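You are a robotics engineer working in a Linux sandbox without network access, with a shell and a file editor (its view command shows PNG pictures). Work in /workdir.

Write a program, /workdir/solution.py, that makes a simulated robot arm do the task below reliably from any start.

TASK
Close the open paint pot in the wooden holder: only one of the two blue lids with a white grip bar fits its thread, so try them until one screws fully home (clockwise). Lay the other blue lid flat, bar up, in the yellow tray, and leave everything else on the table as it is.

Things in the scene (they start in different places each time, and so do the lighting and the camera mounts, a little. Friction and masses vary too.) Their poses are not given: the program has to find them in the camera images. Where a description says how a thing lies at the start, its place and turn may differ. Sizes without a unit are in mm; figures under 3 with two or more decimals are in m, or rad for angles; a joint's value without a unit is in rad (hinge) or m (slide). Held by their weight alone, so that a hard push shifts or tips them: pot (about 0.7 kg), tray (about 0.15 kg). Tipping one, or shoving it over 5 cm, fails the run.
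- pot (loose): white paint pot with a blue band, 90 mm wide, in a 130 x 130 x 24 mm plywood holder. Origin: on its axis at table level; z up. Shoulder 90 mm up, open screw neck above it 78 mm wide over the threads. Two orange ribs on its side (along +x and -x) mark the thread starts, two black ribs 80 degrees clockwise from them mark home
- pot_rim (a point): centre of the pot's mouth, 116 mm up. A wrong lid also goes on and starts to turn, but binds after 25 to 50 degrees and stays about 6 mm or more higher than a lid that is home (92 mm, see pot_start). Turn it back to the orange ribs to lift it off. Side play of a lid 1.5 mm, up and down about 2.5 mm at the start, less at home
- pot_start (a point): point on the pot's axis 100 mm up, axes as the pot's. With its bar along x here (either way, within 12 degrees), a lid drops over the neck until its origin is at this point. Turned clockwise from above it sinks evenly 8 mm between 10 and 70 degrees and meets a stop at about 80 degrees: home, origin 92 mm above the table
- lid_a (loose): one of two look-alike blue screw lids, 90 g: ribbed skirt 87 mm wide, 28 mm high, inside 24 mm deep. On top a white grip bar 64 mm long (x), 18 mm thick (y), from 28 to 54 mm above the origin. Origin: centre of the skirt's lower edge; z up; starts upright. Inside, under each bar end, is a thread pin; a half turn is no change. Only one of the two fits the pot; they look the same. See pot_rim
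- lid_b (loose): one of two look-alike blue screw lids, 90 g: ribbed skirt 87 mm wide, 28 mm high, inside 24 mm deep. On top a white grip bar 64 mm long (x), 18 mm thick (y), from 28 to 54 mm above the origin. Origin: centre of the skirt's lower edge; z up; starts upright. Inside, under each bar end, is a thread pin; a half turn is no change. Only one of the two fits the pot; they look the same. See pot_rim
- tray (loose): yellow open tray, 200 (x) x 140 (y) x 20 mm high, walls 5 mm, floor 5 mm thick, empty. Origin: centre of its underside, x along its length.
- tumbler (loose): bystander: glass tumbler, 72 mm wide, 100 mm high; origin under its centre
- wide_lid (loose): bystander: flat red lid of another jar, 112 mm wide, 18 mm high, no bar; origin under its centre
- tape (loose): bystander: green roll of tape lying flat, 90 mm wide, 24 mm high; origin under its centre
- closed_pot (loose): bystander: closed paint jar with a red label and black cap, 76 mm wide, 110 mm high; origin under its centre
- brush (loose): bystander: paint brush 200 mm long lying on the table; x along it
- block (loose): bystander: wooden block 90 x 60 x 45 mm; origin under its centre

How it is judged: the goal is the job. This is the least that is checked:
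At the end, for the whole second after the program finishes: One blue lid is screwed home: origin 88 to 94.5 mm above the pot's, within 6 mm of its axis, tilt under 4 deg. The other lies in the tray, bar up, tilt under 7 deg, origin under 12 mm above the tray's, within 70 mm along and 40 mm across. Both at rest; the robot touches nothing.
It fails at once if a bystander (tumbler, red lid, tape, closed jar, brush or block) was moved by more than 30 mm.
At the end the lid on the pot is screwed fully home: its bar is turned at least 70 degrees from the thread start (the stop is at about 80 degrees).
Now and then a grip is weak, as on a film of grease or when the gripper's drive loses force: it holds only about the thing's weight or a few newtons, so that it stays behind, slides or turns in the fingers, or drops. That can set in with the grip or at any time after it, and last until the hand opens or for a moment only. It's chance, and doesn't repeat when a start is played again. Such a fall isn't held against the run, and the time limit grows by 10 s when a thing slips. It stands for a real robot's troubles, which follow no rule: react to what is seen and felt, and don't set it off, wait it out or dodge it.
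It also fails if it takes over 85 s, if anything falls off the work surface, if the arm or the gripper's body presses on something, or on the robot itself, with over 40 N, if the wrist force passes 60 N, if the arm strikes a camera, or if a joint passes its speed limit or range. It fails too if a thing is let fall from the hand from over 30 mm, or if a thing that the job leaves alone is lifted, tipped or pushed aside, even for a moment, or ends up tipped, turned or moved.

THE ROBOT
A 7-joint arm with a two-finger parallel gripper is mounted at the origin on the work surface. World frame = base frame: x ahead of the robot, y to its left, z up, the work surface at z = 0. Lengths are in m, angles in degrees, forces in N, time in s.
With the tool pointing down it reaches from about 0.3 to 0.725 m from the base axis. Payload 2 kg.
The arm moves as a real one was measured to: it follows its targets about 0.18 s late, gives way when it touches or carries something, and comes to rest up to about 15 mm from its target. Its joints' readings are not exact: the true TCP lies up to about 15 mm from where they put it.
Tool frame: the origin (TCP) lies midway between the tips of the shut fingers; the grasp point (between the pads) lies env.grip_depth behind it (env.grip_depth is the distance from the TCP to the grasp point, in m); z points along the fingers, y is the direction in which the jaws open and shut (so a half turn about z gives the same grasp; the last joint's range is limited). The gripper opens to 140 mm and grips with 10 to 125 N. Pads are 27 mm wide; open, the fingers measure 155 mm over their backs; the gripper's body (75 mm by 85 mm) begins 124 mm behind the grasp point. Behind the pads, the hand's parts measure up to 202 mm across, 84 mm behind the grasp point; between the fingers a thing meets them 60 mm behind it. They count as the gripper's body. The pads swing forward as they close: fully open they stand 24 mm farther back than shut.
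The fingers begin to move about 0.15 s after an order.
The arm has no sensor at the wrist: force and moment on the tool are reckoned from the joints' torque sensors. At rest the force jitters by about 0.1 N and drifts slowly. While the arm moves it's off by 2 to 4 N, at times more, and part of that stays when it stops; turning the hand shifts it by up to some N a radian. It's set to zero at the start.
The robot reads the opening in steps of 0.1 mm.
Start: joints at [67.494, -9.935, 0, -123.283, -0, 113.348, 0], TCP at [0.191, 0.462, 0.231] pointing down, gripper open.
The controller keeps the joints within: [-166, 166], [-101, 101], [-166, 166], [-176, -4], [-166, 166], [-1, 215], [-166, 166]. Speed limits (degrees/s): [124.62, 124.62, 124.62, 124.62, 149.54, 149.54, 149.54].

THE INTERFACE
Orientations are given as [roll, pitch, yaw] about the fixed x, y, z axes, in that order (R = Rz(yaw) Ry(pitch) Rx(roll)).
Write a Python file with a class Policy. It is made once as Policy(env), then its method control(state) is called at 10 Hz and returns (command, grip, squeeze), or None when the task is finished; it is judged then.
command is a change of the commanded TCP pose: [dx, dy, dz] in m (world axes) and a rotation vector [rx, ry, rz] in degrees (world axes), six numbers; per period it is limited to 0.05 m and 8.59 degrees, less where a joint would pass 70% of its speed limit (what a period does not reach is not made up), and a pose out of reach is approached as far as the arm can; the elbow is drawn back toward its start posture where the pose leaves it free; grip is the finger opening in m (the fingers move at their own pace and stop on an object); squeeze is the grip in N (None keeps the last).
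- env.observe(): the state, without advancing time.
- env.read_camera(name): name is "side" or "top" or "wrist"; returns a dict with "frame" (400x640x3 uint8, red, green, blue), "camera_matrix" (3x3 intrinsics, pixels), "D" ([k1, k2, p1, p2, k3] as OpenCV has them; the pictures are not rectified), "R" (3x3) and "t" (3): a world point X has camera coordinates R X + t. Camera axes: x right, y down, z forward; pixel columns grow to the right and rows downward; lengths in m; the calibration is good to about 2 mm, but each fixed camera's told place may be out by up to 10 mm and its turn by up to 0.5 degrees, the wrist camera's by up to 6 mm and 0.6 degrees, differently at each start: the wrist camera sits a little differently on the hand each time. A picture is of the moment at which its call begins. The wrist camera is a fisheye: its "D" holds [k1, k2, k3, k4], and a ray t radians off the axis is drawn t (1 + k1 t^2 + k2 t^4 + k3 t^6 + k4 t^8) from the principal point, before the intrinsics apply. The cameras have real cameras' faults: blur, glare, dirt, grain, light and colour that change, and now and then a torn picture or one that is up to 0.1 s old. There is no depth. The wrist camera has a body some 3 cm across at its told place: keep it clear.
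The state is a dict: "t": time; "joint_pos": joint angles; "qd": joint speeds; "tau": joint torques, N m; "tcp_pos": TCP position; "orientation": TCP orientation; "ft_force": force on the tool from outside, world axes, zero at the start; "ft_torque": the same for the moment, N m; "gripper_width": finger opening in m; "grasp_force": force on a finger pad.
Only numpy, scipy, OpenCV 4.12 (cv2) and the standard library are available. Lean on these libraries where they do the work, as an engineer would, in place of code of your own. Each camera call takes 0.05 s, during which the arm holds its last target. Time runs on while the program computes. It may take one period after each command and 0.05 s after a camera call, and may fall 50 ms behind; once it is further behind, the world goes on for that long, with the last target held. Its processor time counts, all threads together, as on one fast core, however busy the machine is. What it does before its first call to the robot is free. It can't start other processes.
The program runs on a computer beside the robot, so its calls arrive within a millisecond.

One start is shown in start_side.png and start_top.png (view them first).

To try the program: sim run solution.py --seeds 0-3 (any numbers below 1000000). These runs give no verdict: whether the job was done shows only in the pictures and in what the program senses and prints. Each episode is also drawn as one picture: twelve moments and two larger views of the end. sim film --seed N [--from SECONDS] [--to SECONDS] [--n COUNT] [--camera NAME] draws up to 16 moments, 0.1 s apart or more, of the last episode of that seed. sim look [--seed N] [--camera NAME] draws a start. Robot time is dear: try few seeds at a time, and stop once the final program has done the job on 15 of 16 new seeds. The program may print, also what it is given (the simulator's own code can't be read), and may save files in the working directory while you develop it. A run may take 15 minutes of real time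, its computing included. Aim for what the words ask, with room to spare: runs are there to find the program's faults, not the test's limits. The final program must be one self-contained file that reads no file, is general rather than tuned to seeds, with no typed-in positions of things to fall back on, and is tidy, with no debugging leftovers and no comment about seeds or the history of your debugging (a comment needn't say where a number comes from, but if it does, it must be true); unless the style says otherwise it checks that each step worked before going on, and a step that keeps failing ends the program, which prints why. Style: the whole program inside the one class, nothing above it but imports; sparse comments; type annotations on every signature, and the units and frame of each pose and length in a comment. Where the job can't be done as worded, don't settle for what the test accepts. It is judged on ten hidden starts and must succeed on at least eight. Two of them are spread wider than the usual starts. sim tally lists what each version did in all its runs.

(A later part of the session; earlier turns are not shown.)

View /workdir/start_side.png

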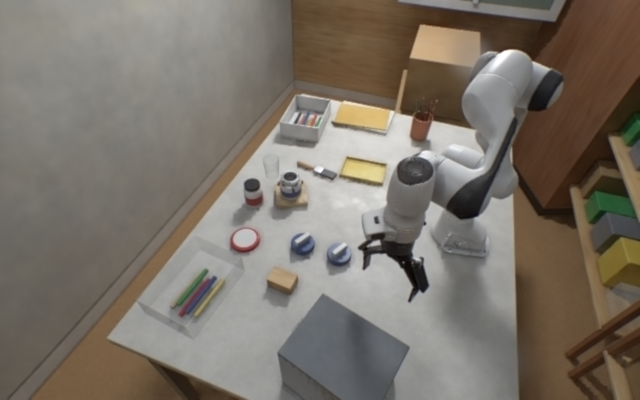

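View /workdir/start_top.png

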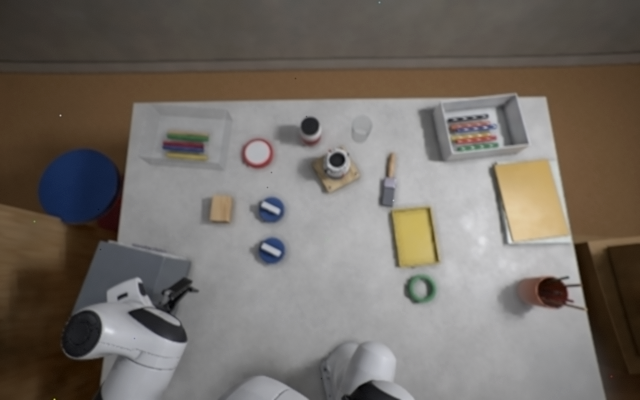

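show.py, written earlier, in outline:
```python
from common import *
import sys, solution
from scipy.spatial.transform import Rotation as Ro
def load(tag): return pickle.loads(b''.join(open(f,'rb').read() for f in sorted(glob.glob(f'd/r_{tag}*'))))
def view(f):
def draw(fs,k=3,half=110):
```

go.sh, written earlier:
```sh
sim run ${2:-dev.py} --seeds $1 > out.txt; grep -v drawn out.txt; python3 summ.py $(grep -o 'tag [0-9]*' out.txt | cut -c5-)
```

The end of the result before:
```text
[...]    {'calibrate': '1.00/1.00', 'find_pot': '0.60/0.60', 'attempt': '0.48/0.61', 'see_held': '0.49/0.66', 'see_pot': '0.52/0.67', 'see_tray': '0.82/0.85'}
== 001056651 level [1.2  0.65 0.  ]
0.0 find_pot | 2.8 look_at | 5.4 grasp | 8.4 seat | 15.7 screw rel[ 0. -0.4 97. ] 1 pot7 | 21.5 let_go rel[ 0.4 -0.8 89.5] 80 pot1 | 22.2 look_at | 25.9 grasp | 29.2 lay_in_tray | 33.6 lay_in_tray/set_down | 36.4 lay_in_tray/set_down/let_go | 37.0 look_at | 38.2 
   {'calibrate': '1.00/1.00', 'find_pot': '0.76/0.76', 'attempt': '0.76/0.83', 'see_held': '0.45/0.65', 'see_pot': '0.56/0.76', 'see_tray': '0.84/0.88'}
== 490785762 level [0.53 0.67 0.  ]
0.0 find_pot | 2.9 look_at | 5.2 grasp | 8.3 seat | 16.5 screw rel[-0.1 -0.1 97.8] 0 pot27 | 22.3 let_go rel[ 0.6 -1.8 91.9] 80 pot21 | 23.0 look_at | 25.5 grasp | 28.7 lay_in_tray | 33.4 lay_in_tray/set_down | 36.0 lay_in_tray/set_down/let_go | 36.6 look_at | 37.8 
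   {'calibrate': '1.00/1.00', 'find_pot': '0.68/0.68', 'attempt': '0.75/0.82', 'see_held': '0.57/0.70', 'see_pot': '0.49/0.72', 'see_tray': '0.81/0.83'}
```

```bash
cd /workdir; python3 show.py 026431956 f 52 63 | grep -v 'see_held\|see_pot'; python3 show.py 026431956 f 57 63 >/dev/null; cp m.png a.png; cat > v14.py <<'E'
from show import *
o=[]
for tag in sys.argv[1:]:
    log,fits=load(tag); G={}
    for f in fits:
        if f['who']=='attempt': G.setdefault(f['t'],[]).append(f)
    for t,g in G.items():
        print(tag,'%.1f'%t,' '.join('%.2f/%.0f'%(f['share'],np.degrees(p.tilt(f['pose']))) for f in g))
        if len(g)>1: o.append(draw(g[:1],2,110))
save(grid(o,4))
E
python3 v14.py 026431956 822942863 733347566
```

View /workdir/m.png

```text
52.81 attempt   0.71 [626.4  61.9  94.4] [ 0.  -0.  76.3]
53.66 attempt   0.66 [625.9  62.   94.5] [ 0.  -0.  76.4]
53.66 attempt   0.47 [628.   62.5  97. ] [-5.7 -1.  86.8]
53.66 attempt   0.54 [625.6  62.4  92.1] [  -4.2  -16.8 -103.8]
53.66 attempt   0.54 [625.6  62.   91.5] [  -4.   -15.7 -103.8]
53.66 attempt   0.52 [625.3  59.6  95.4] [   2.9    9.8 -103.8]
53.66 attempt   0.44 [626.6  62.5  93.2] [ -8.4 -16.1  91.5]
53.66 attempt   0.46 [626.2  61.7  91.7] [ -8.4 -13.4  92.5]
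53.66 attempt   0.43 [626.8  63.9  95.9] [  -3.9  -14.3 -104.9]
62.67 attempt   0.65 [628.8  61.   95.5] [ 0.  -0.  58.4]
62.67 attempt   0.68 [628.7  61.   95.6] [ 0.1  0.1 58.4]
62.67 attempt   0.64 [627.   58.5  99.7] [ 2.3  3.9 58.1]
62.67 attempt   0.64 [627.   58.6  99.5] [ 2.3  3.8 58.1]
62.67 attempt   0.57 [628.2  59.6  97.8] [   0.9    2.3 -121.8]
62.67 attempt   0.62 [627.1  58.7  99.4] [   2.2    3.6 -121.9]
62.67 attempt   0.63 [627.   58.6  99.6] [ 2.3  3.8 58.2]
62.67 attempt   0.65 [629.   61.4  95. ] [-0.4 -0.6 58.5]
026431956 4.8 0.67/0 0.67/1 0.67/4 0.67/4 0.68/5 0.65/5 0.57/15 0.69/5
026431956 6.2 0.65/0 0.68/1 0.50/12 0.59/1 0.58/1 0.60/1 0.59/1 0.50/12
026431956 9.9 0.68/0 0.68/1 0.68/3 0.67/3 0.70/3 0.69/3 0.68/3 0.68/4
026431956 11.4 0.63/0 0.65/1 0.52/15 0.65/5 0.58/4 0.60/4 0.63/5 0.52/16
026431956 33.0 0.63/0 0.61/1 0.58/19 0.62/6 0.63/6 0.59/19 0.59/18 0.61/2
026431956 35.6 0.69/0
026431956 36.8 0.67/0 0.70/1 0.68/5 0.63/1 0.67/5 0.69/5 0.69/6 0.64/1
026431956 52.8 0.71/0
026431956 53.7 0.66/0 0.47/6 0.54/18 0.54/16 0.52/10 0.44/19 0.46/16 0.43/15
026431956 62.7 0.65/0 0.68/0 0.64/5 0.64/4 0.57/2 0.62/4 0.63/4 0.65/1
822942863 5.2 0.76/0
822942863 6.5 0.57/0 0.54/1 0.51/16 0.53/1 0.55/1 0.38/18 0.46/17 0.53/1
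822942863 23.0 0.70/0
822942863 25.4 0.74/0
822942863 26.6 0.57/0 0.59/1 0.54/1 0.55/1 0.53/21 0.53/23 0.55/1 0.43/1
822942863 37.0 0.70/0
733347566 5.0 0.83/0
733347566 6.2 0.80/0
733347566 27.2 0.65/0 0.65/3 0.63/19 0.67/1 0.58/22 0.60/12 0.52/11 0.48/22
733347566 30.4 0.91/0
733347566 31.7 0.85/0
733347566 48.8 0.61/0 0.62/2 0.56/4 0.58/2 0.51/6 0.55/3 0.50/2 0.48/5
```

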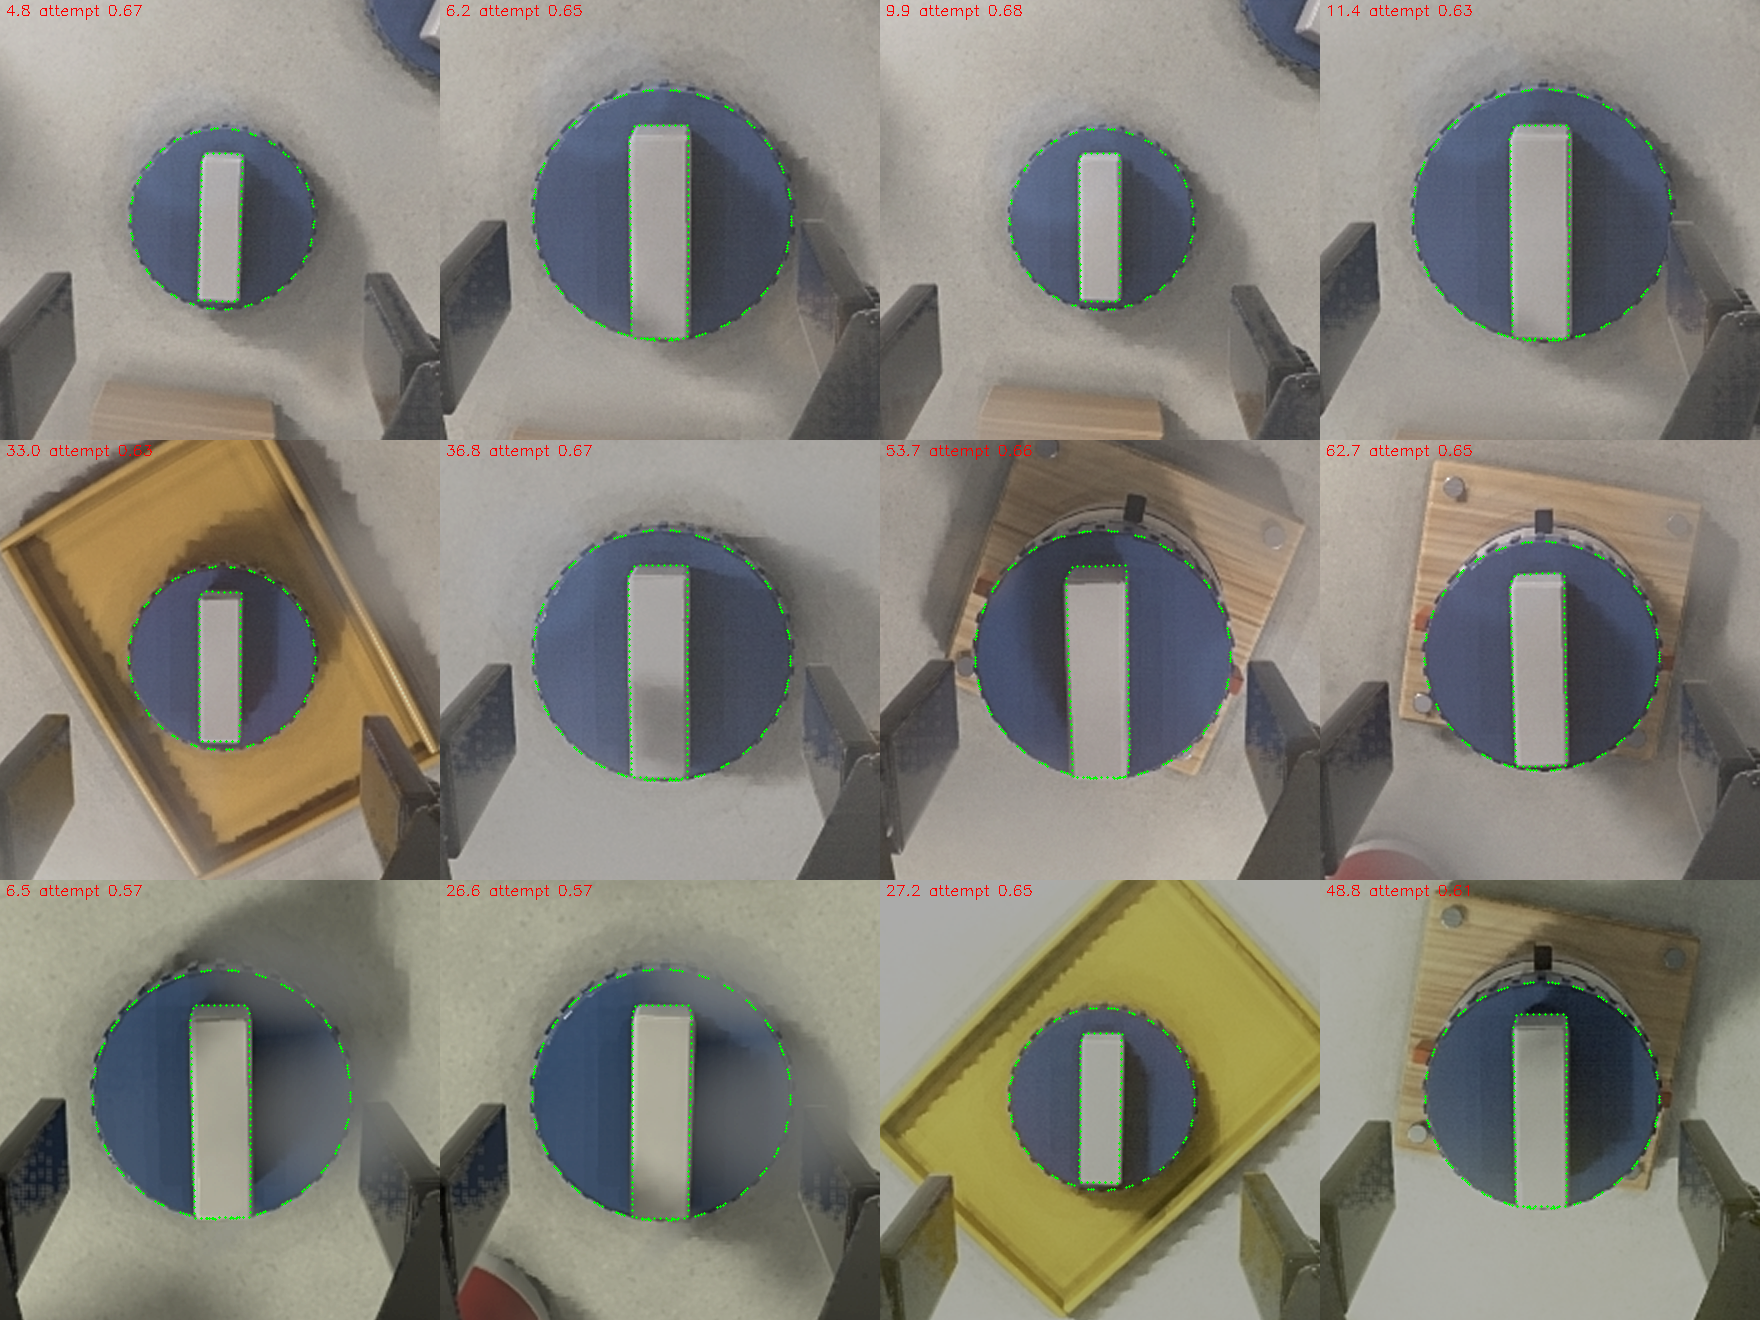

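```bash
cd /workdir && wc -l solution.py && sed -n 1,330p solution.py
```

```bash
cd /workdir && sed -n 331,800p solution.py
```

```bash
cd /workdir && sim tally; cat go.sh; cat dev.py
```

```text
882 solution.py
from collections import deque
from contextlib import suppress
from typing import Any, Generator, NamedTuple, Optional, Sequence

import cv2
import numpy as np
from scipy.ndimage import gaussian_filter1d
from scipy.optimize import least_squares
from scipy.spatial.transform import Rotation


class Policy:
    """Tries the blue lids on the paint pot, screws one home and lays the other in the tray.

    Lengths are in m, angles in rad, forces in N and times in s. A pose is a 4x4 matrix, in the world
    (base) frame unless a comment says otherwise. A station is a hand pose in the world frame written
    as [x, y, z, tilt about x, tilt about y, yaw], the tilts counted from pointing straight down.
    """

    class View(NamedTuple):
        image: np.ndarray  # RGB, scaled so that the table is white (1, 1, 1)
        matrix: np.ndarray
        distortion: np.ndarray
        extrinsic: np.ndarray  # world frame -> camera frame
        hand: Optional[np.ndarray]  # hand pose when a wrist picture was taken

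    class Part(NamedTuple):
        corners: np.ndarray  # of a convex body, m, in the frame of the thing it belongs to
        colour: np.ndarray  # RGB direction in which it differs from what lies around it
        ribs: int = 0  # ribs around its z axis; the outline is taken between them

    class Setback(Exception):
        """A step did not work and may be tried again."""

    class Failure(Exception):
        """The job cannot go on."""

    Steps = Generator[np.ndarray, None, Any]

    BLUE = np.array([-1.0, 0.0, 1.0])
    WOOD = np.array([1.0, 0.0, -1.0])
    YELLOW = np.array([0.5, 0.5, -1.0])
    ORANGE = np.array([1.0, -1.0, 0.0])
    DARK = np.full(3, -1 / 3)
    DOWN = np.diag([1.0, -1.0, -1.0, 1.0])

    RIM_Z = 0.116  # pot's mouth above its origin, m
    ON_Z = 0.108  # a lid whose origin is lower than this above the pot's has dropped over the neck, m
    HOME_TURN = np.radians(80)  # from the thread start to the stop
    START_YAWS = (-0.9, 2.4)  # hand yaws about the azimuth from which the last joint can make that turn
    GRIP_Z = 0.033  # TCP above a lid's origin when it is grasped, m
    TRAVEL_Z = 0.185  # TCP above the table on the way with an empty hand, m
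    EMPTY, AJAR, PEEK, OPEN = 0.008, 0.050, 0.080, 0.140  # finger openings, m
    SQUEEZE, PRESS, PULL = 70.0, 5.0, -4.0  # N
    LAG = 0.23  # of the arm behind its commands, s
    TRIES = 4

    def __init__(self, env: Any) -> None:
        self.env = env
        self.state = env.observe()
        self.level = np.zeros(3)  # corrects the hand's reported tilt: rotation vector, axes turned with the arm
        self.told_mount = np.eye(4)  # tool frame -> wrist camera frame, as told
        self.mount = np.eye(4)  # the same, corrected
        self.start = self.station(self.hand())
        self.goal = self.start.copy()  # station where the hand should be
        self.sent = self.start.copy()  # station last commanded
        self.trim = np.zeros(6)  # added to the goal to make up for friction and sag
        self.servo = np.ones(6)  # how strongly each coordinate of the trim is adapted
        self.history = deque([(self.state["t"], self.goal.copy())], maxlen=10)
        self.opening = self.OPEN
        self.held: Optional[np.ndarray] = None  # pose of the held lid, tool frame
        self.rest = 0.0  # upward force that the hand reports when it touches nothing, N
        self.pot = np.eye(4)
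        self.closed = False
        self.trays: list[np.ndarray] = []  # likely poses of the tray, best first
        self.shift = np.zeros(3)  # from where the fixed cameras see a thing to where the arm finds it, m, world

        # Outlines as they appear in the wrist camera, where dark things look slightly smaller than they are.
        self.lid_parts = [self.Part(self.ring(0.0432, 0.0277), self.BLUE, 30),
                          self.Part(self.box((-0.0316, 0.0316), (-0.0087, 0.0087), (0.028, 0.054)), -self.BLUE)]
        self.skirt = self.Part(np.vstack([self.ring(0.0436, 0.001), self.ring(0.0432, 0.0277)]), self.BLUE, 30)
        self.pot_parts = [self.Part(self.box((-0.0639, 0.0639), (-0.0639, 0.0639), (0.0, 0.024)), self.WOOD),
                          self.Part(np.vstack([self.ring(0.0442, 0.024), self.ring(0.0442, 0.089)]), -self.WOOD),
                          self.Part(self.box((0.0445, 0.052), (-0.0033, 0.0033), (0.08, 0.091)), self.ORANGE),
                          self.Part(self.box((-0.052, -0.0445), (-0.0033, 0.0033), (0.08, 0.091)), self.ORANGE)]
        self.mouth = self.Part(self.ring(0.0288, self.RIM_Z), self.DARK)
        self.tray_parts = [self.Part(self.box((-0.0995, 0.0995), (-0.0695, 0.0695), (0.0, 0.02)), self.YELLOW)]
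        self.steps = self.job()

    def control(self, state: dict) -> Optional[tuple[np.ndarray, float, float]]:
        self.state = state
        try:
            return next(self.steps), self.opening, self.SQUEEZE
        except StopIteration:
            print("Done: one lid is screwed home and the other lies in the tray.")
        except self.Failure as failure:
            print(f"Stopped: {failure}")
        return None

    # ---- geometry ----

    @staticmethod
    def pose(position: Sequence[float] = (0, 0, 0), yaw: float = 0.0, tilt: Sequence[float] = (0, 0)) -> np.ndarray:
        pose = np.eye(4)
        pose[:3, :3] = (Rotation.from_rotvec([*tilt, 0]) * Rotation.from_rotvec([0, 0, yaw])).as_matrix()
        pose[:3, 3] = position
        return pose

    @staticmethod
    def yaw(pose: np.ndarray) -> float:
        return float(np.arctan2(pose[1, 0], pose[0, 0]))

    @staticmethod
    def tilt(pose: np.ndarray) -> float:
        return float(np.arcsin(min(1.0, np.hypot(pose[0, 2], pose[1, 2]))))

    @staticmethod
    def azimuth(pose: np.ndarray) -> float:
        return float(np.arctan2(pose[1, 3], pose[0, 3]))

    @staticmethod
    def apart(a: np.ndarray, b: np.ndarray) -> float:
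        return float(np.hypot(*(a[:2, 3] - b[:2, 3])))

    @staticmethod
    def wrap(angle: float, around: float = 0.0, period: float = np.pi) -> float:
        return (angle - around + period / 2) % period - period / 2 + around

    @staticmethod
    def carry(pose: np.ndarray, points: np.ndarray) -> np.ndarray:
        return points @ pose[:3, :3].T + pose[:3, 3]

    @staticmethod
    def box(xs: Sequence[float], ys: Sequence[float], zs: Sequence[float]) -> np.ndarray:
        return np.array([[x, y, z] for x in xs for y in ys for z in zs])

    @staticmethod
    def ring(radius: float, z: float, count: int = 72) -> np.ndarray:
        angles = np.arange(count) * 2 * np.pi / count
        return np.column_stack([radius * np.cos(angles), radius * np.sin(angles), np.full(count, z)])

    def station(self, hand: np.ndarray) -> np.ndarray:
        yaw = self.wrap(self.yaw(hand), self.azimuth(hand), 2 * np.pi)
        return np.array([*hand[:3, 3], hand[1, 2], -hand[0, 2], yaw])

    def levelled(self, reported: np.ndarray) -> np.ndarray:
        turn = Rotation.from_rotvec([0, 0, self.azimuth(reported)])
        hand = reported.copy()
        hand[:3, :3] = Rotation.from_rotvec(turn.apply(self.level)).as_matrix() @ reported[:3, :3]
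        return hand

    def hand(self) -> np.ndarray:
        reported = self.pose(self.state["tcp_pos"])
        reported[:3, :3] = Rotation.from_euler("xyz", self.state["orientation"], degrees=True).as_matrix()
        return self.levelled(reported)

    def pads(self, opening: float, margin: float = 0.0) -> list[np.ndarray]:
        """Corners of the two finger pads, m, tool frame."""
        tip = -0.024 * (opening / self.OPEN) ** 2
        return [self.box((-0.01285 - margin, 0.01285 + margin),
                         (side * (opening / 2 - margin), side * (opening / 2 + 0.0065 + margin)),
                         (tip - 0.056, tip + margin)) for side in (-1, 1)]

    # ---- vision ----

    def snap(self, name: str = "wrist") -> View:
        shot = self.env.read_camera(name)
        extrinsic = self.pose(shot["t"])
        extrinsic[:3, :3] = shot["R"]
        image = shot["frame"].astype(np.float32)
        hand = None
        if name == "wrist":
            table = image[:240:4, ::4]
            hand = self.levelled(np.linalg.inv(extrinsic) @ self.told_mount)
            extrinsic = self.mount @ np.linalg.inv(hand)
        else:
            table = image[140:300:3, 200:440:3]
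        table = table.reshape(-1, 3)
        grey = table.max(axis=1) < 1.7 * table.min(axis=1)
        image /= np.maximum(np.median(table[grey] if grey.mean() > 0.3 else table, axis=0), 1.0)
        return self.View(image, np.asarray(shot["camera_matrix"]), np.asarray(shot["D"]), extrinsic, hand)

    def project(self, view: View, points: np.ndarray) -> np.ndarray:
        """World points (m) to pixels."""
        local = self.carry(view.extrinsic, points.reshape(1, -1, 3))
        projector = cv2.fisheye.projectPoints if len(view.distortion) == 4 else cv2.projectPoints
        pixels = projector(local, np.zeros(3), np.zeros(3), view.matrix, view.distortion)[0]
        return pixels.reshape(*points.shape[:-1], 2)

    def colours(self, view: View, points: np.ndarray) -> np.ndarray:
        """Colours seen at a 2-D array of world points (m)."""
        pixels = self.project(view, points).astype(np.float32)
        return cv2.remap(view.image, pixels, None, cv2.INTER_LINEAR, borderValue=(1, 1, 1))

    @staticmethod
    def hue(colours: np.ndarray, axis: np.ndarray) -> np.ndarray:
        return (colours @ axis / (colours.mean(axis=-1) + 0.15)).astype(np.float32)

    def search(self, view: View, kind: str, centre: Sequence[float], reach: float) -> list[tuple[float, np.ndarray]]:
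        """Scores and rough poses of likely lids, pots or trays, best first.

        They are sought within `reach` (m) along x and y of `centre` (m, world), with their origin at its height.
        """
        cell = 0.004
        half = int(reach / cell) + 30
        x, y = centre[0] - half * cell, centre[1] - half * cell
        u, v = np.mgrid[-30:31, -30:31] * cell
        radius = np.hypot(u, v)

        def plan(z: float) -> np.ndarray:
            rays = view.extrinsic[:3] @ np.array([[0, cell, x], [cell, 0, y], [0, 0, centre[2] + z], [0, 0, 1]])
            lens = cv2.fisheye if len(view.distortion) == 4 else cv2
            maps = lens.initUndistortRectifyMap(view.matrix, view.distortion, np.eye(3), np.linalg.inv(rays),
                                                (2 * half + 1, 2 * half + 1), cv2.CV_32FC1)
            return cv2.remap(view.image, *maps, cv2.INTER_LINEAR, borderValue=(1, 1, 1))

        def mean(layer: np.ndarray, region: np.ndarray) -> np.ndarray:
            return cv2.filter2D(layer, -1, region / region.sum())[30:-30, 30:-30]

        def outside(angle: float, half_x: float, half_y: float) -> np.ndarray:
            c, s = np.cos(angle), np.sin(angle)
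            return np.maximum(abs(c * u + s * v) - half_x, abs(c * v - s * u) - half_y)

        angles = np.radians(np.arange(0, 90 if kind == "pot" else 180, 10))
        if kind == "lid":
            top, bar = (np.clip(self.hue(plan(z), self.BLUE) / 0.4, 0, 1) for z in (0.026, 0.050))
            around = mean(top, (radius > 0.052) & (radius < 0.066))
            scores = [mean(top, (radius < 0.04) & (outside(a, 0.04, 0.016) > 0)) - around
                      - 0.5 * mean(bar, outside(a, 0.028, 0.007) < 0) for a in angles]
        elif kind == "tray":
            yellow = np.clip(self.hue(plan(0.012), self.YELLOW) / 0.35, 0, 1)
            edges = [outside(a, 0.1, 0.07) for a in angles]
            scores = [mean(yellow, e < 0) - mean(yellow, (e > 0.004) & (e < 0.02)) for e in edges]
        else:
            light = np.log(plan(self.RIM_Z).mean(axis=-1) + 0.1)
            mouth = np.clip(mean(light, (radius > 0.031) & (radius < 0.041)) - mean(light, radius < 0.024), 0, 0.8)
            wood = np.clip(self.hue(plan(0.024), self.WOOD) / 0.25, 0, 1)
            edges = [outside(a, 0.065, 0.065) for a in angles]
            scores = [mouth / 0.8 * (mean(wood, (e < 0) & (radius > 0.054)) - mean(wood, (e > 0.004) & (e < 0.018)))
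                      for e in edges]
        best, turn = np.max(scores, axis=0), np.argmax(scores, axis=0)
        found = []
        for _ in range(4):
            i, j = np.unravel_index(best.argmax(), best.shape)
            if best[i, j] < 0.1:
                break
            place = (x + (i + 30) * cell, y + (j + 30) * cell, centre[2])
            found.append((float(best[i, j]), self.pose(place, angles[turn[i, j]])))
            cv2.circle(best, (int(j), int(i)), 30 if kind == "tray" else 17, 0, -1)
        return found

    def hidden(self, view: View, lid: Optional[np.ndarray] = None) -> np.ndarray:
        """Mask of the pixels covered by the gripper, and by a lid at the given pose."""
        opening = self.state["gripper_width"]
        links = [self.box((-0.016, 0.03), (side * opening / 2, side * (opening / 2 + 0.09)), (-0.12, -0.062))
                 for side in (-1, 1)]
        bodies = [self.carry(view.hand, body) for body in self.pads(opening, 0.002) + links]
        if lid is not None:
            bodies.append(self.carry(lid, np.vstack([self.ring(0.046, 0.0), self.ring(0.046, 0.028)])))
        mask = np.zeros(view.image.shape[:2], np.uint8)
        for body in bodies:
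            cv2.fillConvexPoly(mask, cv2.convexHull(self.project(view, body).round().astype(np.int32)), 1)
        mask[350:] = 1
        return mask

    def outline(self, view: View, part: Part, pose: np.ndarray) -> tuple[np.ndarray, np.ndarray]:
        """Points along a part's silhouette (m, own frame) and their outward normals in the picture."""
        pixels = self.project(view, self.carry(pose, part.corners))
        first = cv2.convexHull(pixels.astype(np.float32), returnPoints=False).ravel()
        second = np.roll(first, -1)
        sides = pixels[second] - pixels[first]
        lengths = np.linalg.norm(sides, axis=1)
        ends = np.cumsum(lengths)
        along = np.arange(0.5, ends[-1], 1.5 if part.ribs else 3.0)
        k = np.searchsorted(ends, along)
        back = ((ends[k] - along) / lengths[k])[:, None]
        points = part.corners[first[k]] * back + part.corners[second[k]] * (1 - back)
        normals = sides[k, ::-1] * [1, -1] / lengths[k, None]
        smooth = (np.cos(part.ribs * np.arctan2(points[:, 1], points[:, 0])) < -0.1) | (part.ribs == 0)
        return points[smooth], normals[smooth]

    @staticmethod
    def edges(view: View, pixels: np.ndarray, normals: np.ndarray, colour: np.ndarray,
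              width: int) -> tuple[np.ndarray, np.ndarray]:
        """Offsets (pixels) along the normals at which `colour` ends, and whether it does."""
        steps = np.arange(-width - 2, width + 2.01, 0.5)
        rays = pixels[:, None] + steps[:, None] * normals[:, None]
        across = (normals[:, ::-1] * [1, -1])[:, None]
        profile = np.mean([cv2.remap(view.image, (rays + k * across).astype(np.float32), None, cv2.INTER_LINEAR,
                                     borderMode=cv2.BORDER_REPLICATE) for k in (-1, 0, 1)], axis=0)
        slope = -2 * gaussian_filter1d(profile, 1.6, axis=1, order=1)[:, 4:-4]
        slope /= profile.mean(axis=(1, 2), keepdims=True) + 0.05
        strength = slope @ colour
        present = strength.max(axis=1) > 0.025
        if width <= 2:  # colour is blurred in the pictures: brightness places the edge better
            strength = np.linalg.norm(slope, axis=2)
        peak = strength[:, 1:-1].argmax(axis=1) + 1
        a, b, c = (strength[np.arange(len(peak)), peak + k] for k in (-1, 0, 1))
        offsets = steps[peak + 4] + 0.25 * np.clip((a - c) / np.minimum(a - 2 * b + c, -1e-9), -1, 1)
        return offsets, present & (b >= a) & (b >= c)

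    def fit(self, view: View, parts: Sequence[Part], guess: np.ndarray, slack: Sequence[float], mask: np.ndarray,
            widths: Sequence[int] = (8, 4, 2, 2), pivot: float = 0.0) -> tuple[np.ndarray, float]:
        """Fits silhouettes to the picture; returns the pose and the share of the outline that agrees.

        `slack` holds the expected errors of `guess` in its own frame: three shifts (m), and three turns
        (rad) about the point `pivot` (m) up its z axis.
        """
        slack = np.asarray(slack)

        def posed(change: np.ndarray) -> np.ndarray:
            step = np.eye(4)
            step[:3, :3] = cv2.Rodrigues(change[3:] * slack[3:])[0]
            step[:3, 3] = change[:3] * slack[:3] + pivot * (np.array([0, 0, 1]) - step[:3, 2])
            return guess @ step

        def misses(change: np.ndarray) -> np.ndarray:
            return ((self.project(view, self.carry(posed(change), points)) - seen) * normals).sum(axis=1)

        change = np.zeros(6)
        for width in widths:
            matches, expected = [], 0
            for part in parts:
                points, normals = self.outline(view, part, posed(change))
                pixels = self.project(view, self.carry(posed(change), points))
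                offsets, present = self.edges(view, pixels, normals, part.colour, width)
                cells = np.clip(pixels.round().astype(int), 0, np.array(mask.shape[::-1]) - 1)
                visible = (mask[cells[:, 1], cells[:, 0]] == 0) & (abs(cells - pixels) < 1).all(axis=1)
                expected += visible.sum()
                matches.append(np.hstack([points, normals, pixels + offsets[:, None] * normals])[visible & present])
```

```text
            points, normals, seen = np.split(np.vstack(matches), [3, 5], axis=1)
            if len(points) < 20:
                return guess, 0.0
            scale = max(0.6, width / 3)

            def cost(change: np.ndarray) -> np.ndarray:
                miss = misses(change)
                return np.concatenate([np.sign(miss) * scale * np.sqrt(np.log1p((miss / scale) ** 2)), change])

            change = least_squares(cost, change, max_nfev=8, ftol=1e-3).x
        return posed(change), float((abs(misses(change)) < 1.0).sum() / expected)

    def calibrate(self) -> None:
        """Corrects the wrist camera's place on the hand from where it sees the open finger pads."""
        shot = self.env.read_camera("wrist")
        self.told_mount[:3, :3], self.told_mount[:3, 3] = shot["R"], shot["t"]
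        self.mount = self.told_mount = self.told_mount @ self.hand()
        parts = [self.Part(pad, self.DARK) for pad in self.pads(self.OPEN)]
        for _ in range(self.TRIES):
            view = self.snap()
            mask = np.zeros(view.image.shape[:2], np.uint8)
            mask[int(self.project(view, self.carry(view.hand, np.array([[-0.013, 0.07, -0.07]])))[0, 1]):] = 1
            fits = [self.fit(view, parts, view.hand @ self.pose((dx, 0, 0)), [0.004] * 3 + [1e-4, 1e-4, 0.007], mask,
                             (12, 6, 3, 3)) for dx in (-0.004, 0.0, 0.004)]
            seen, share = max(fits, key=lambda fit: fit[1])
            if share > 0.5:
                self.mount = self.mount @ np.linalg.inv(view.hand) @ seen
                return
        print("The finger pads were not found: using the wrist camera's told place.")

    def survey(self, kind: str, views: Sequence[View], count: int) -> list[np.ndarray]:
        """Rough poses within the arm's reach, likeliest first; the later views fill in if `count` are not clear."""
        found: list[tuple[float, np.ndarray]] = []
        for view in views:
            for score, pose in self.search(view, kind, (0.4, 0.0, 0.0), 0.52):
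                if 0.28 < np.hypot(*pose[:2, 3]) < 0.77 and all(self.apart(pose, old) > 0.06 for _, old in found):
                    found.append((score, pose))
            if sum(score > 0.4 for score, _ in found) >= count:
                break
        return [self.pose(self.shift) @ pose for _, pose in sorted(found, key=lambda item: -item[0])]

    def bar_contrast(self, view: View, lids: Sequence[np.ndarray]) -> np.ndarray:
        """For each lid pose, 1 if its bar looks white and its top blue, down to 0 or less if not."""
        bar = self.box(np.linspace(-0.028, 0.028, 8), (-0.006, 0.0, 0.006), (0.054,))
        top = self.box(np.linspace(-0.016, 0.016, 6), (-0.034, -0.026, 0.026, 0.034), (0.028,))
        colours = self.colours(view, np.array([self.carry(lid, np.vstack([bar, top])) for lid in lids]))
        blue = np.clip((self.hue(colours, self.BLUE) - 0.06) / 0.15, 0, 1)
        return blue[:, len(bar):].mean(axis=1) - blue[:, :len(bar)].mean(axis=1)

    def see_lid(self, view: View, guess: np.ndarray, reach: float) -> Optional[np.ndarray]:
        """Pose of a loose lid, bar up and level or leaning, within `reach` (m) of the guess."""
        found = self.search(view, "lid", guess[:3, 3], reach)
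        if not found:
            return None
        rough, mask = found[0][1], self.hidden(view)

        def attempt(parts: Sequence[Policy.Part], start: np.ndarray, lean: float) -> tuple[np.ndarray, float]:
            lid, share = self.fit(view, parts, start, [0.005, 0.005, 0.012, lean, lean, 0.12], mask,
                                  (10, 6, 4, 2, 2), pivot=0.02)
            return lid, share if self.tilt(lid) < 0.6 and self.bar_contrast(view, [lid])[0] > 0.35 else 0.0

        level, share = attempt(self.lid_parts, rough, 1e-4)
        if share > 0.68:
            return level
        middle = self.pose((0, 0, 0.014))
        starts = [rough @ middle @ self.pose(yaw=yaw, tilt=tilt[:2]) @ np.linalg.inv(middle)
                  for yaw in np.radians(np.arange(0, 180, 15))
                  for tilt in np.vstack([self.ring(0.2, 0, 8), self.ring(0.42, 0, 12)])]
        fits = [attempt(self.lid_parts, rough, 0.1)]
        fits += [attempt([self.skirt, self.lid_parts[1]], starts[k], 0.15)
                 for k in np.argsort(-self.bar_contrast(view, starts))[:6]]
        leaning, leaning_share = max(fits, key=lambda fit: fit[1])
        if leaning_share > max(share + 0.12, 0.4):
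            return leaning if self.tilt(leaning) > 0.11 else self.pose(leaning[:3, 3], self.yaw(leaning))
        return level if share > 0.4 else None

    def see_held(self, view: View) -> np.ndarray:
        """Updates the held lid's pose in the hand and returns its pose in the world."""
        square = self.pose(self.held[:3, 3]) @ self.DOWN
        lid, share = self.fit(view, self.lid_parts, view.hand @ square, [0.003, 0.001, 0.005, 0.002, 0.002, 0.02],
                              self.hidden(view), (8, 4, 2), pivot=0.04)
        if share > 0.3:
            self.held = np.linalg.inv(view.hand) @ lid
        return view.hand @ self.held

    def see_pot(self, view: View, lid: np.ndarray, weight: float = 1.0) -> bool:
        """Updates the pot's pose from the parts that a lid on or above it leaves in sight."""
        mask = self.hidden(view, lid)
        slack = [0.005, 0.005, 1e-4, 0.005, 0.005, 0.1]
        pot, share = self.fit(view, self.pot_parts, self.pot, slack, mask, (6, 3, 2), pivot=0.1)
        if share < 0.5:
            moved, moved_share = self.fit(view, self.pot_parts, self.pot, slack, mask, (18, 10, 5, 2), pivot=0.1)
            if moved_share > share + 0.1:
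                pot, share = moved, moved_share
        if share < 0.3:
            return False
        self.pot = self.pose(self.pot[:3, 3], self.yaw(pot))
        self.pot[:2, 3] += weight * (self.carry(pot, np.array([0, 0, 0.11])) - self.pot[:3, 3])[:2]
        return True

    def see_tray(self, view: View, lid: np.ndarray) -> bool:
        """Updates the pose of the likeliest tray from the outline that a lid in or above it leaves in sight."""
        mask = self.hidden(view, lid)
        for rough in [self.trays[0]] + [pose for _, pose in self.search(view, "tray", self.trays[0][:3, 3], 0.06)]:
            tray, share = self.fit(view, self.tray_parts, rough, [0.01, 0.01, 0.002, 0.003, 0.003, 0.1], mask,
                                   (16, 8, 4, 2))
            if share > 0.45:
                self.trays[0] = self.pose(tray[:3, 3], self.yaw(tray))
                return True
        return False

    def turned(self, lid: np.ndarray) -> float:
        """How far a lid's bar stands clockwise from the thread start, rad."""
        return self.wrap(self.yaw(self.pot) - self.yaw(lid), np.radians(40))

    def height(self, lid: np.ndarray) -> float:
        """Of a lid's origin above the table, m."""
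        return float(lid[2, 3] - self.pot[2, 3])

    def on_pot(self, lid: np.ndarray) -> bool:
        return self.apart(lid, self.pot) < 0.01 and self.height(lid) < self.ON_Z and self.tilt(lid) < 0.26

    def screwed_down(self, lid: np.ndarray) -> bool:
        """Whether a lid is deeper in the thread than the wrong one can get."""
        return self.on_pot(lid) and self.height(lid) < 0.1 and self.turned(lid) > np.radians(60)

    def is_home(self, lid: np.ndarray) -> bool:
        return (self.screwed_down(lid) and self.tilt(lid) < 0.07
                and abs(self.turned(lid) - self.HOME_TURN) < np.radians(5))

    def in_tray(self, lid: np.ndarray) -> bool:
        place = self.carry(np.linalg.inv(self.trays[0]), lid[:3, 3])
        return bool((abs(place) < [0.055, 0.028, 0.018]).all()) and self.tilt(lid) < 0.1

    # ---- motion ----

    def tick(self) -> Steps:
        """Sends one command toward the goal; an integrator takes out the error that joint friction leaves."""
        now = self.state["t"]
        times, goals = (np.array(column) for column in zip(*self.history))
        due = np.array([np.interp(now - self.LAG + np.array([-0.1, 0, 0, 0.1]), times, column).mean()
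                        for column in goals.T])
        error = due - self.station(self.hand())
        error[5] = self.wrap(error[5], 0.0, 2 * np.pi)
        limit = np.array([0.004] * 3 + [0.015] * 3)
        error = np.clip(error, -limit, limit) * self.servo
        sweep = abs(goals[-1] - goals[max(-3, -len(goals))])
        error[:3] /= 1 + (np.linalg.norm(sweep[:3]) / 0.008) ** 2  # the lag is not known well enough at speed
        error[5] /= 1 + (sweep[5] / 0.03) ** 2
        outward = self.goal[:2] / np.linalg.norm(self.goal[:2])
        error[:2] += 1.5 * (error[:2] @ outward) * outward  # the arm sticks most when it stretches or folds
        self.trim = np.clip(self.trim + 0.22 * error, -20 * limit, 20 * limit)
        target = self.goal + self.trim + 0.4 * error
        turn = self.pose(yaw=target[5], tilt=target[3:5]) @ self.pose(yaw=self.sent[5], tilt=self.sent[3:5]).T
        command = np.concatenate([target[:3] - self.sent[:3], Rotation.from_matrix(turn[:3, :3]).as_rotvec(True)])
        self.sent = target
        self.history.append((self.env.observe()["t"], self.goal.copy()))
        yield command
        if self.held is not None and self.state["gripper_width"] < self.EMPTY:
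            raise self.Setback("the lid slipped out of the fingers")

    def wait(self, ticks: int) -> Steps:
        for _ in range(ticks):
            yield from self.tick()

    def move(self, station: Sequence[float], speed: float = 0.4, limit: float = np.inf) -> Steps:
        """Glides straight to a station at no more than `speed` (m/s), unless pushed up by more than `limit` (N)."""
        origin = self.goal.copy()
        change = np.asarray(station) - origin
        distance = np.linalg.norm(change[:3])
        swing = self.wrap(np.arctan2(station[1], station[0]) - np.arctan2(origin[1], origin[0]), 0.0, 2 * np.pi)
        turn = max(abs(change[5]), abs(change[5] - swing), 3 * np.linalg.norm(change[3:5]))
        duration = max(1.5 * distance / speed, np.sqrt(5 * distance), 1.5 * turn / 1.35, 0.1)
        ticks = int(np.ceil(duration * 10))
        for share in np.arange(1, ticks + 1) / ticks:
            self.goal = origin + change * share ** 2 * (3 - 2 * share)
            yield from self.tick()
            if self.load() > limit:
                yield from self.unload()
                raise self.Setback("the hand ran into something")

    def rise(self, height: float, speed: float = 0.4) -> Steps:
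        """Goes straight up until the TCP is at least this high above the table (m)."""
        z = self.pot[2, 3] + height
        if self.goal[2] < z - 0.002:
            yield from self.move([*self.goal[:2], z, *self.goal[3:]], speed)

    def travel(self, place: np.ndarray, yaw: float, height: float) -> Steps:
        """Goes up, then across to above a pose, with the TCP `height` (m) above the table."""
        speed = 0.4 if self.held is None else 0.3
        yield from self.rise(height, speed)
        yield from self.move([*place[:2, 3], self.pot[2, 3] + height, 0, 0, yaw], speed)

    def bar_yaw(self, thing: np.ndarray, least: float, most: float) -> float:
        """The hand yaw along a thing's x axis that is the shortest turn away, within limits about the azimuth."""
        azimuth = self.azimuth(thing)
        wanted = np.clip(self.goal[5], azimuth + least + np.pi / 2, azimuth + most - np.pi / 2)
        return self.wrap(self.yaw(thing), wanted)

    def easy_yaw(self, place: np.ndarray) -> float:
        """The nearest hand yaw that keeps the last joint well within its range above a pose."""
        return float(np.clip(self.goal[5], self.azimuth(place) - 1.7, self.azimuth(place) + 1.7))

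    def settle(self, tolerance: float) -> Steps:
        yield from self.wait(3)
        for _ in range(10):
            if np.linalg.norm(self.goal[:3] - self.state["tcp_pos"]) < tolerance:
                return
            yield from self.tick()

    def holding(self, lid: Sequence[float], yaw: float) -> np.ndarray:
        """The station that puts the held lid's origin at `lid` (m, world), with the hand upright at this yaw."""
        offset = self.carry(self.pose(yaw=yaw) @ self.DOWN, self.held[:3, 3])
        return np.array([*(np.asarray(lid) - offset), 0, 0, yaw])

    def held_pose(self) -> np.ndarray:
        return self.hand() @ self.held

    def firm(self) -> bool:
        """Whether the fingers are squeezing something as thick as the bar."""
        return self.EMPTY < self.state["gripper_width"] < 0.021 and self.state["grasp_force"] > self.SQUEEZE / 3

    def load(self) -> float:
        """Upward push on the hand, N."""
        return float(self.state["ft_force"][2] - self.rest)

    def press(self, force: float, step: float = 0.002) -> float:
        """Height change (m, at most `step`) that brings the upward push on the hand toward `force`."""
        return float(np.clip(0.0005 * (self.load() - force), -step, step))

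    def unload(self) -> Steps:
        """Makes the resting hand's station the goal and stops pressing down, so that it does not sink when freed."""
        self.goal = self.station(self.hand())
        self.trim = self.sent - self.goal
        self.trim[2] = max(self.trim[2], min(self.trim[2] + 0.002 * self.load() + 0.002, 0.0))
        self.history = deque([(self.state["t"], self.goal.copy())], maxlen=10)
        self.servo[:] = 1
        yield from self.wait(2)

    # ---- the job ----

    def find_pot(self, guesses: Sequence[np.ndarray]) -> Steps:
        """Measures the open pot from above; its axis also shows how the hand is really tilted."""
        marks = self.box((-0.05, -0.048, 0.048, 0.05), (-0.001, 0.001), (0.09,))
        for guess in guesses[:self.TRIES]:
            yield from self.travel(guess, self.azimuth(guess), 0.2)
            yield from self.wait(4)
            for _ in range(self.TRIES):
                view = self.snap()
                for _, rough in self.search(view, "pot", guess[:3, 3], 0.06)[:1]:
                    pot, share = self.fit(view, [*self.pot_parts[:2], self.mouth], rough,
                                          [0.01] * 3 + [0.02, 0.02, 0.1], self.hidden(view), (10, 6, 4, 2, 2), 0.09)
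                    choices = [pot, pot @ self.pose(yaw=np.pi / 2)]
                    ribs = self.colours(view, np.array([self.carry(choice, marks) for choice in choices]))
                    orange = self.hue(ribs, self.ORANGE).mean(axis=1)
                    if share > 0.4 and np.ptp(orange) > 0.06 and self.tilt(pot) < 0.07:
                        lean = Rotation.from_rotvec(np.cross(pot[:3, 2], [0, 0, 1]))
                        self.level = Rotation.from_rotvec([0, 0, -self.azimuth(guess)]).apply(lean.as_rotvec())
                        tcp = view.hand[:3, 3]
                        self.pot = self.pose(tcp + lean.apply(pot[:3, 3] - tcp), self.yaw(choices[orange.argmax()]))
                        self.shift = self.pot[:3, 3] - guess[:3, 3]
                        return
                yield from self.wait(2)
        raise self.Failure("the open pot was not found")

    def look_at(self, guess: np.ndarray) -> Steps:
        """Goes above a supposed lid and returns its pose, or None."""
        self.opening = self.PEEK
        yield from self.travel(guess, self.bar_yaw(guess, -2.1, 2.1), max(self.TRAVEL_Z, self.height(guess) + 0.1))
        for _ in range(3):
            yield from self.wait(2)
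            view = self.snap()
            lid = self.see_lid(view, guess, 0.045)
            if lid is not None:
                if self.apart(lid, self.pot) < 0.04:
                    self.see_pot(view, lid)
                elif self.apart(lid, self.trays[0]) < 0.1:
                    self.see_tray(view, lid)
                return lid
        return None

    def locate(self, guess: np.ndarray, other: np.ndarray) -> Steps:
        """Finds a lid, other than the one at `other`: where expected, else nearby, else anywhere on the table."""
        def check(leads: Sequence[np.ndarray]) -> Policy.Steps:
            for lead in [lead for lead in leads if self.apart(lead, other) > 0.06
                         and 0.28 < np.hypot(*lead[:2, 3]) < 0.76][:2]:
                seen = yield from self.look_at(lead)
                if seen is not None and self.apart(seen, other) > 0.05:
                    return seen
            return None

        lid = yield from check([guess])
        if lid is None:
            self.opening = self.OPEN
            yield from self.rise(0.3)
            yield from self.wait(2)
            view = self.snap()
            nearby = self.search(view, "lid", [*self.goal[:2], self.pot[2, 3]], 0.3)
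            nearby += self.search(view, "lid", self.pot[:3, 3] + [0, 0, self.ON_Z], 0.03)
            lid = yield from check([pose for score, pose in sorted(nearby, key=lambda item: -item[0]) if score > 0.25])
        if lid is None:
            yield from self.rise(self.start[2])
            yield from self.move(self.start)
            lid = yield from check(self.survey("lid", [self.snap("top"), self.snap("side")], 3))
        if lid is None:
            raise self.Failure("a lid is not to be found lying bar up within reach")
        return lid

    def grasp(self, lid: np.ndarray) -> Steps:
        """Takes a lid by its bar, from above it; returns the lid's pose as last seen."""
        def above(distance: float) -> np.ndarray:
            place = self.carry(lid, np.array([0, 0, distance]))
            return np.array([*place, -lid[1, 2], lid[0, 2], self.wrap(self.yaw(lid), yaw)])

        if self.on_pot(lid):
            yaw = self.bar_yaw(lid, *(np.array(self.START_YAWS) - self.turned(lid)))
        else:
            yaw = self.bar_yaw(lid, -2.4, 2.4)
        yield from self.move(above(0.075))
        yield from self.wait(4 if self.tilt(lid) < 0.05 else 8)
        closer = self.see_lid(self.snap(), lid, 0.02)
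        if closer is not None and np.linalg.norm((closer - lid)[:3, 3]) < 0.012:
            lid = closer
        self.opening = self.AJAR
        self.rest = float(self.state["ft_force"][2])
        yield from self.move(above(self.GRIP_Z), 0.08, 12.0)
        yield from self.settle(0.0022)
        self.opening = 0.0
        yield from self.wait(5)
        if not self.firm():
            raise self.Setback("the fingers did not close firmly on the bar")
        held = np.linalg.inv(self.hand()) @ lid
        self.held = self.pose((held[0, 3], 0, held[2, 3])) @ self.DOWN
        self.see_held(self.snap())
        return lid

    def let_go(self) -> Steps:
        """Releases the supported lid and returns its pose."""
        lid = self.held_pose()
        yield from self.unload()
        self.held = None
        self.opening = self.AJAR
        yield from self.wait(4)
        return lid

    def carry_to(self, place: np.ndarray, yaw: float) -> Steps:
        """Carries the held lid to above a pose, high enough to clear the pot, which is taller once it is closed."""
        clear = 0.175 if self.closed else 0.145
        yield from self.rise(clear + self.held[2, 3], 0.3)
        self.see_held(self.snap())
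        yield from self.travel(place, yaw, clear + self.held[2, 3])

    def seat(self) -> Steps:
        """Lowers the held lid over the neck at the thread start, steering by the wrist camera."""
        def aim(weight: float) -> np.ndarray:
            view = self.snap()
            self.see_pot(view, self.see_held(view), weight)
            return self.holding(self.pot[:3, 3] + [0, 0, 0.134], self.wrap(self.yaw(self.pot), yaw))

        yaw = self.bar_yaw(self.pot, *self.START_YAWS)
        yield from self.carry_to(self.pot, yaw)
        yield from self.wait(3)
        yield from self.move(aim(1.0))
        yield from self.wait(2)
        self.servo[2] = 0
        free, stuck = [self.state["ft_force"][2]], 0
        for _ in range(65):
            height = self.height(self.held_pose())
            if height > self.RIM_Z + 0.007 and len(free) < 8:
                free.append(self.state["ft_force"][2])
            self.rest = float(np.median(free))
            touching = self.load() > 2.5
            if touching and height < self.ON_Z - 0.002:
                return
            z = self.goal[2] + self.press(4.0, 0.002)
            self.goal = aim(0.5)
            self.goal[2] = z
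            stuck = stuck + 1 if height > self.ON_Z and (touching or stuck) else 0
            if stuck > 4:  # resting on the rim: circle ever wider
                self.goal[:2] += min(0.0003 * stuck, 0.007) * np.array([np.cos(0.7 * stuck), np.sin(0.7 * stuck)])
            yield from self.tick()
        raise self.Setback("the lid did not drop over the neck")

    def twist(self, step: float, centre: np.ndarray, force: float = PRESS) -> Steps:
        """Turns the held lid anticlockwise by `step` about `centre` (m, world), pressing down with `force`.

        Returns how far the lid is then seen to stand from the thread start.
        """
        self.servo[:] = [0.5, 0.5, 0, 0, 0, 0]
        z = self.goal[2] + self.press(force, 0.004) + 0.005 * step
        self.goal = self.holding(centre, self.goal[5] + step)
        self.goal[2] = z
        for _ in range(2 * self.TRIES):
            yield from self.tick()
            if not self.firm():
                raise self.Setback("the grip gave way while turning")
            view = self.snap()
            lid = self.see_held(view)
            if self.see_pot(view, lid):
                return self.turned(lid)
        raise self.Setback("the pot was lost from sight")

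    def screw(self) -> Steps:
        """Turns the seated lid clockwise until it only takes the pot along."""
        centre = self.pot[:3, 3].copy()
        step, angles = -2.5, []  # degrees
        while len(angles) < 45 and self.goal[5] - self.azimuth(self.pot) > -2.65:
            angles.append(np.degrees((yield from self.twist(np.radians(step), centre))))
            step, span = (-2.0, 2) if angles[-1] > 74 else (-2.5, 3)
            if angles[-1] > 88 or len(angles) > 5 and angles[-1] - angles[-1 - span] < 0.6 * span:
                break
        yield from self.twist(self.station(self.hand())[5] - self.goal[5], centre)
        yield from self.twist(0.0, centre)

    def unscrew(self) -> Steps:
        """Turns the held lid back to the thread start and lifts it clear of the neck."""
        centre = self.pot[:3, 3].copy()
        if self.goal[3:5].any():
            yield from self.move([*self.holding(centre, self.goal[5])[:2], self.goal[2], 0, 0, self.goal[5]])
        force, angles = self.PULL, []  # pulling keeps the pins from catching on the thread's lower flank
        for _ in range(35):
            angles.append(self.turned(self.held_pose()))
            if abs(angles[-1]) < np.radians(4):
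                break
            if len(angles) > 5 and angles[-4] - angles[-1] < np.radians(2):  # the pot turns along: hold it down
                force, angles = self.PRESS + self.PULL - force, angles[-1:]
            ahead = self.goal[5] - self.station(self.hand())[5]
            yield from self.twist(np.clip(angles[-1] - ahead + np.radians(1), -0.07, 0.06), centre, force)
        else:
            raise self.Setback("the lid did not turn back")
        self.goal[5] = self.wrap(self.yaw(self.pot), self.goal[5])
        yield from self.lift_off()

    def lift_off(self) -> Steps:
        """Lifts the held lid slowly off the neck, and puts it back if the pot comes along."""
        low = self.station(self.hand())[2]
        self.servo[:] = [1, 1, 0, 0, 0, 0]
        for _ in range(30):
            lid = self.held_pose()
            if self.height(lid) - 0.044 * self.tilt(lid) > self.RIM_Z + 0.004:
                self.servo[:] = 1
                return
            if self.load() < -8:
                break
            self.goal[2] += 0.003
            yield from self.tick()
        yield from self.move([*self.goal[:2], low - self.trim[2], *self.goal[3:]], 0.05)
        yield from self.wait(3)
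        yield from self.let_go()
        raise self.Setback("the lid caught in the thread")

    def set_down(self, place: np.ndarray) -> Steps:
        """Lowers the held lid onto the surface at a pose, releases it there and returns its pose."""
        yield from self.move(self.holding(place[:3, 3] + [0, 0, 0.018], self.goal[5]), 0.2)
        yield from self.wait(2)
        self.rest = float(self.state["ft_force"][2])
        self.servo[2] = 0
        for _ in range(30):
            if self.load() > 3.5:
                break
            self.goal[2] -= 0.0025
            yield from self.tick()
        return (yield from self.let_go())

    def lay_in_tray(self) -> Steps:
        while self.trays:
            yield from self.carry_to(self.trays[0], self.easy_yaw(self.trays[0]))
            for _ in range(self.TRIES):
                yield from self.wait(2)
                view = self.snap()
```

```text
version 1, probe0.py: 20 runs, on seeds 0-19; peak wrist force 0 N, highest fall 0 mm, largest shift of a thing to be left alone 0 mm
version 2, probe1.py: 1 runs, on seeds 4; peak wrist force 2 N, highest fall 0 mm, largest shift of a thing to be left alone 0 mm
version 3, dev.py: 4 runs, on seeds 4-6; peak wrist force 16 N, highest fall 0 mm, largest shift of a thing to be left alone 0 mm
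version 4, dev.py: 25 runs, on seeds 6-13,20-27,30-37; peak wrist force 9 N, highest fall 132 mm, largest shift of a thing to be left alone 0 mm
version 5, fA.py: 3 runs, on seeds 14-15; peak wrist force 9 N, highest fall 7 mm, largest shift of a thing to be left alone 0 mm
version 6, fB.py: 5 runs, on seeds 16-18; peak wrist force 22 N, highest fall 9 mm, largest shift of a thing to be left alone 0 mm
version 7, fC.py: 2 runs, on seeds 28-29; peak wrist force 7 N, highest fall 0 mm, largest shift of a thing to be left alone 0 mm
The program as it stands hasn't run.
sim run ${2:-dev.py} --seeds $1 > out.txt; grep -v drawn out.txt; python3 summ.py $(grep -o 'tag [0-9]*' out.txt | cut -c5-)
import sys; sys.path.insert(0,'/workdir')
import numpy as np, pickle, time, os, importlib.util, traceback, hashlib
sp=importlib.util.spec_from_file_location('sol','/workdir/solution.py'); sol=importlib.util.module_from_spec(sp); sp.loader.exec_module(sol)
class Env:
    def __init__(s,e): s.e=e; s.last=None
    def observe(s): return s.e.observe()
    def read_camera(s,n): s.last=s.e.read_camera(n); return s.last
class Policy(sol.Policy):
    def __init__(s,env):
        s.log=[]; s.fits=[]; s.tag=str(time.time_ns())[-9:]
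        super().__init__(Env(env)); print('tag',s.tag)
    def phase(s):
        g=s.steps; n=[]
        while g is not None and hasattr(g,'gi_code'): n.append(g.gi_code.co_name); g=g.gi_yieldfrom
        return '/'.join(x for x in n if x not in('job','tick'))
    def fit(s,view,parts,guess,slack,mask,*a,**k):
        r=super().fit(view,parts,guess,slack,mask,*a,**k)
        s.fits.append(dict(t=s.state['t'],who=sys._getframe(1).f_code.co_name,frame=s.env.last['frame'],view=tuple(view)[1:],parts=[tuple(x) for x in parts],guess=guess,slack=slack,mask=np.packbits(mask),a=a,k=k,pose=r[0],share=r[1],w=s.state['gripper_width']))
        return r
    def control(s,st):
        try: r=super().control(st)
        except Exception: traceback.print_exc(file=sys.stdout); r=None
        s.log.append(dict(st=st,ph=s.phase(),goal=s.goal.copy(),sent=s.sent.copy(),hand=s.hand(),sta=s.station(s.hand()),held=None if s.held is None else s.held.copy(),pot=s.pot.copy(),level=s.level.copy()))
        if r is None or (st['t']>83 and not hasattr(s,'dumped')): s.dump()
        return r
    def dump(s):
        s.dumped=1; b=pickle.dumps((s.log,s.fits))
        for k in range(0,len(b),50000000): open(f'/workdir/d/r_{s.tag}.{k//50000000:02d}','wb').write(b[k:k+50000000])
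```

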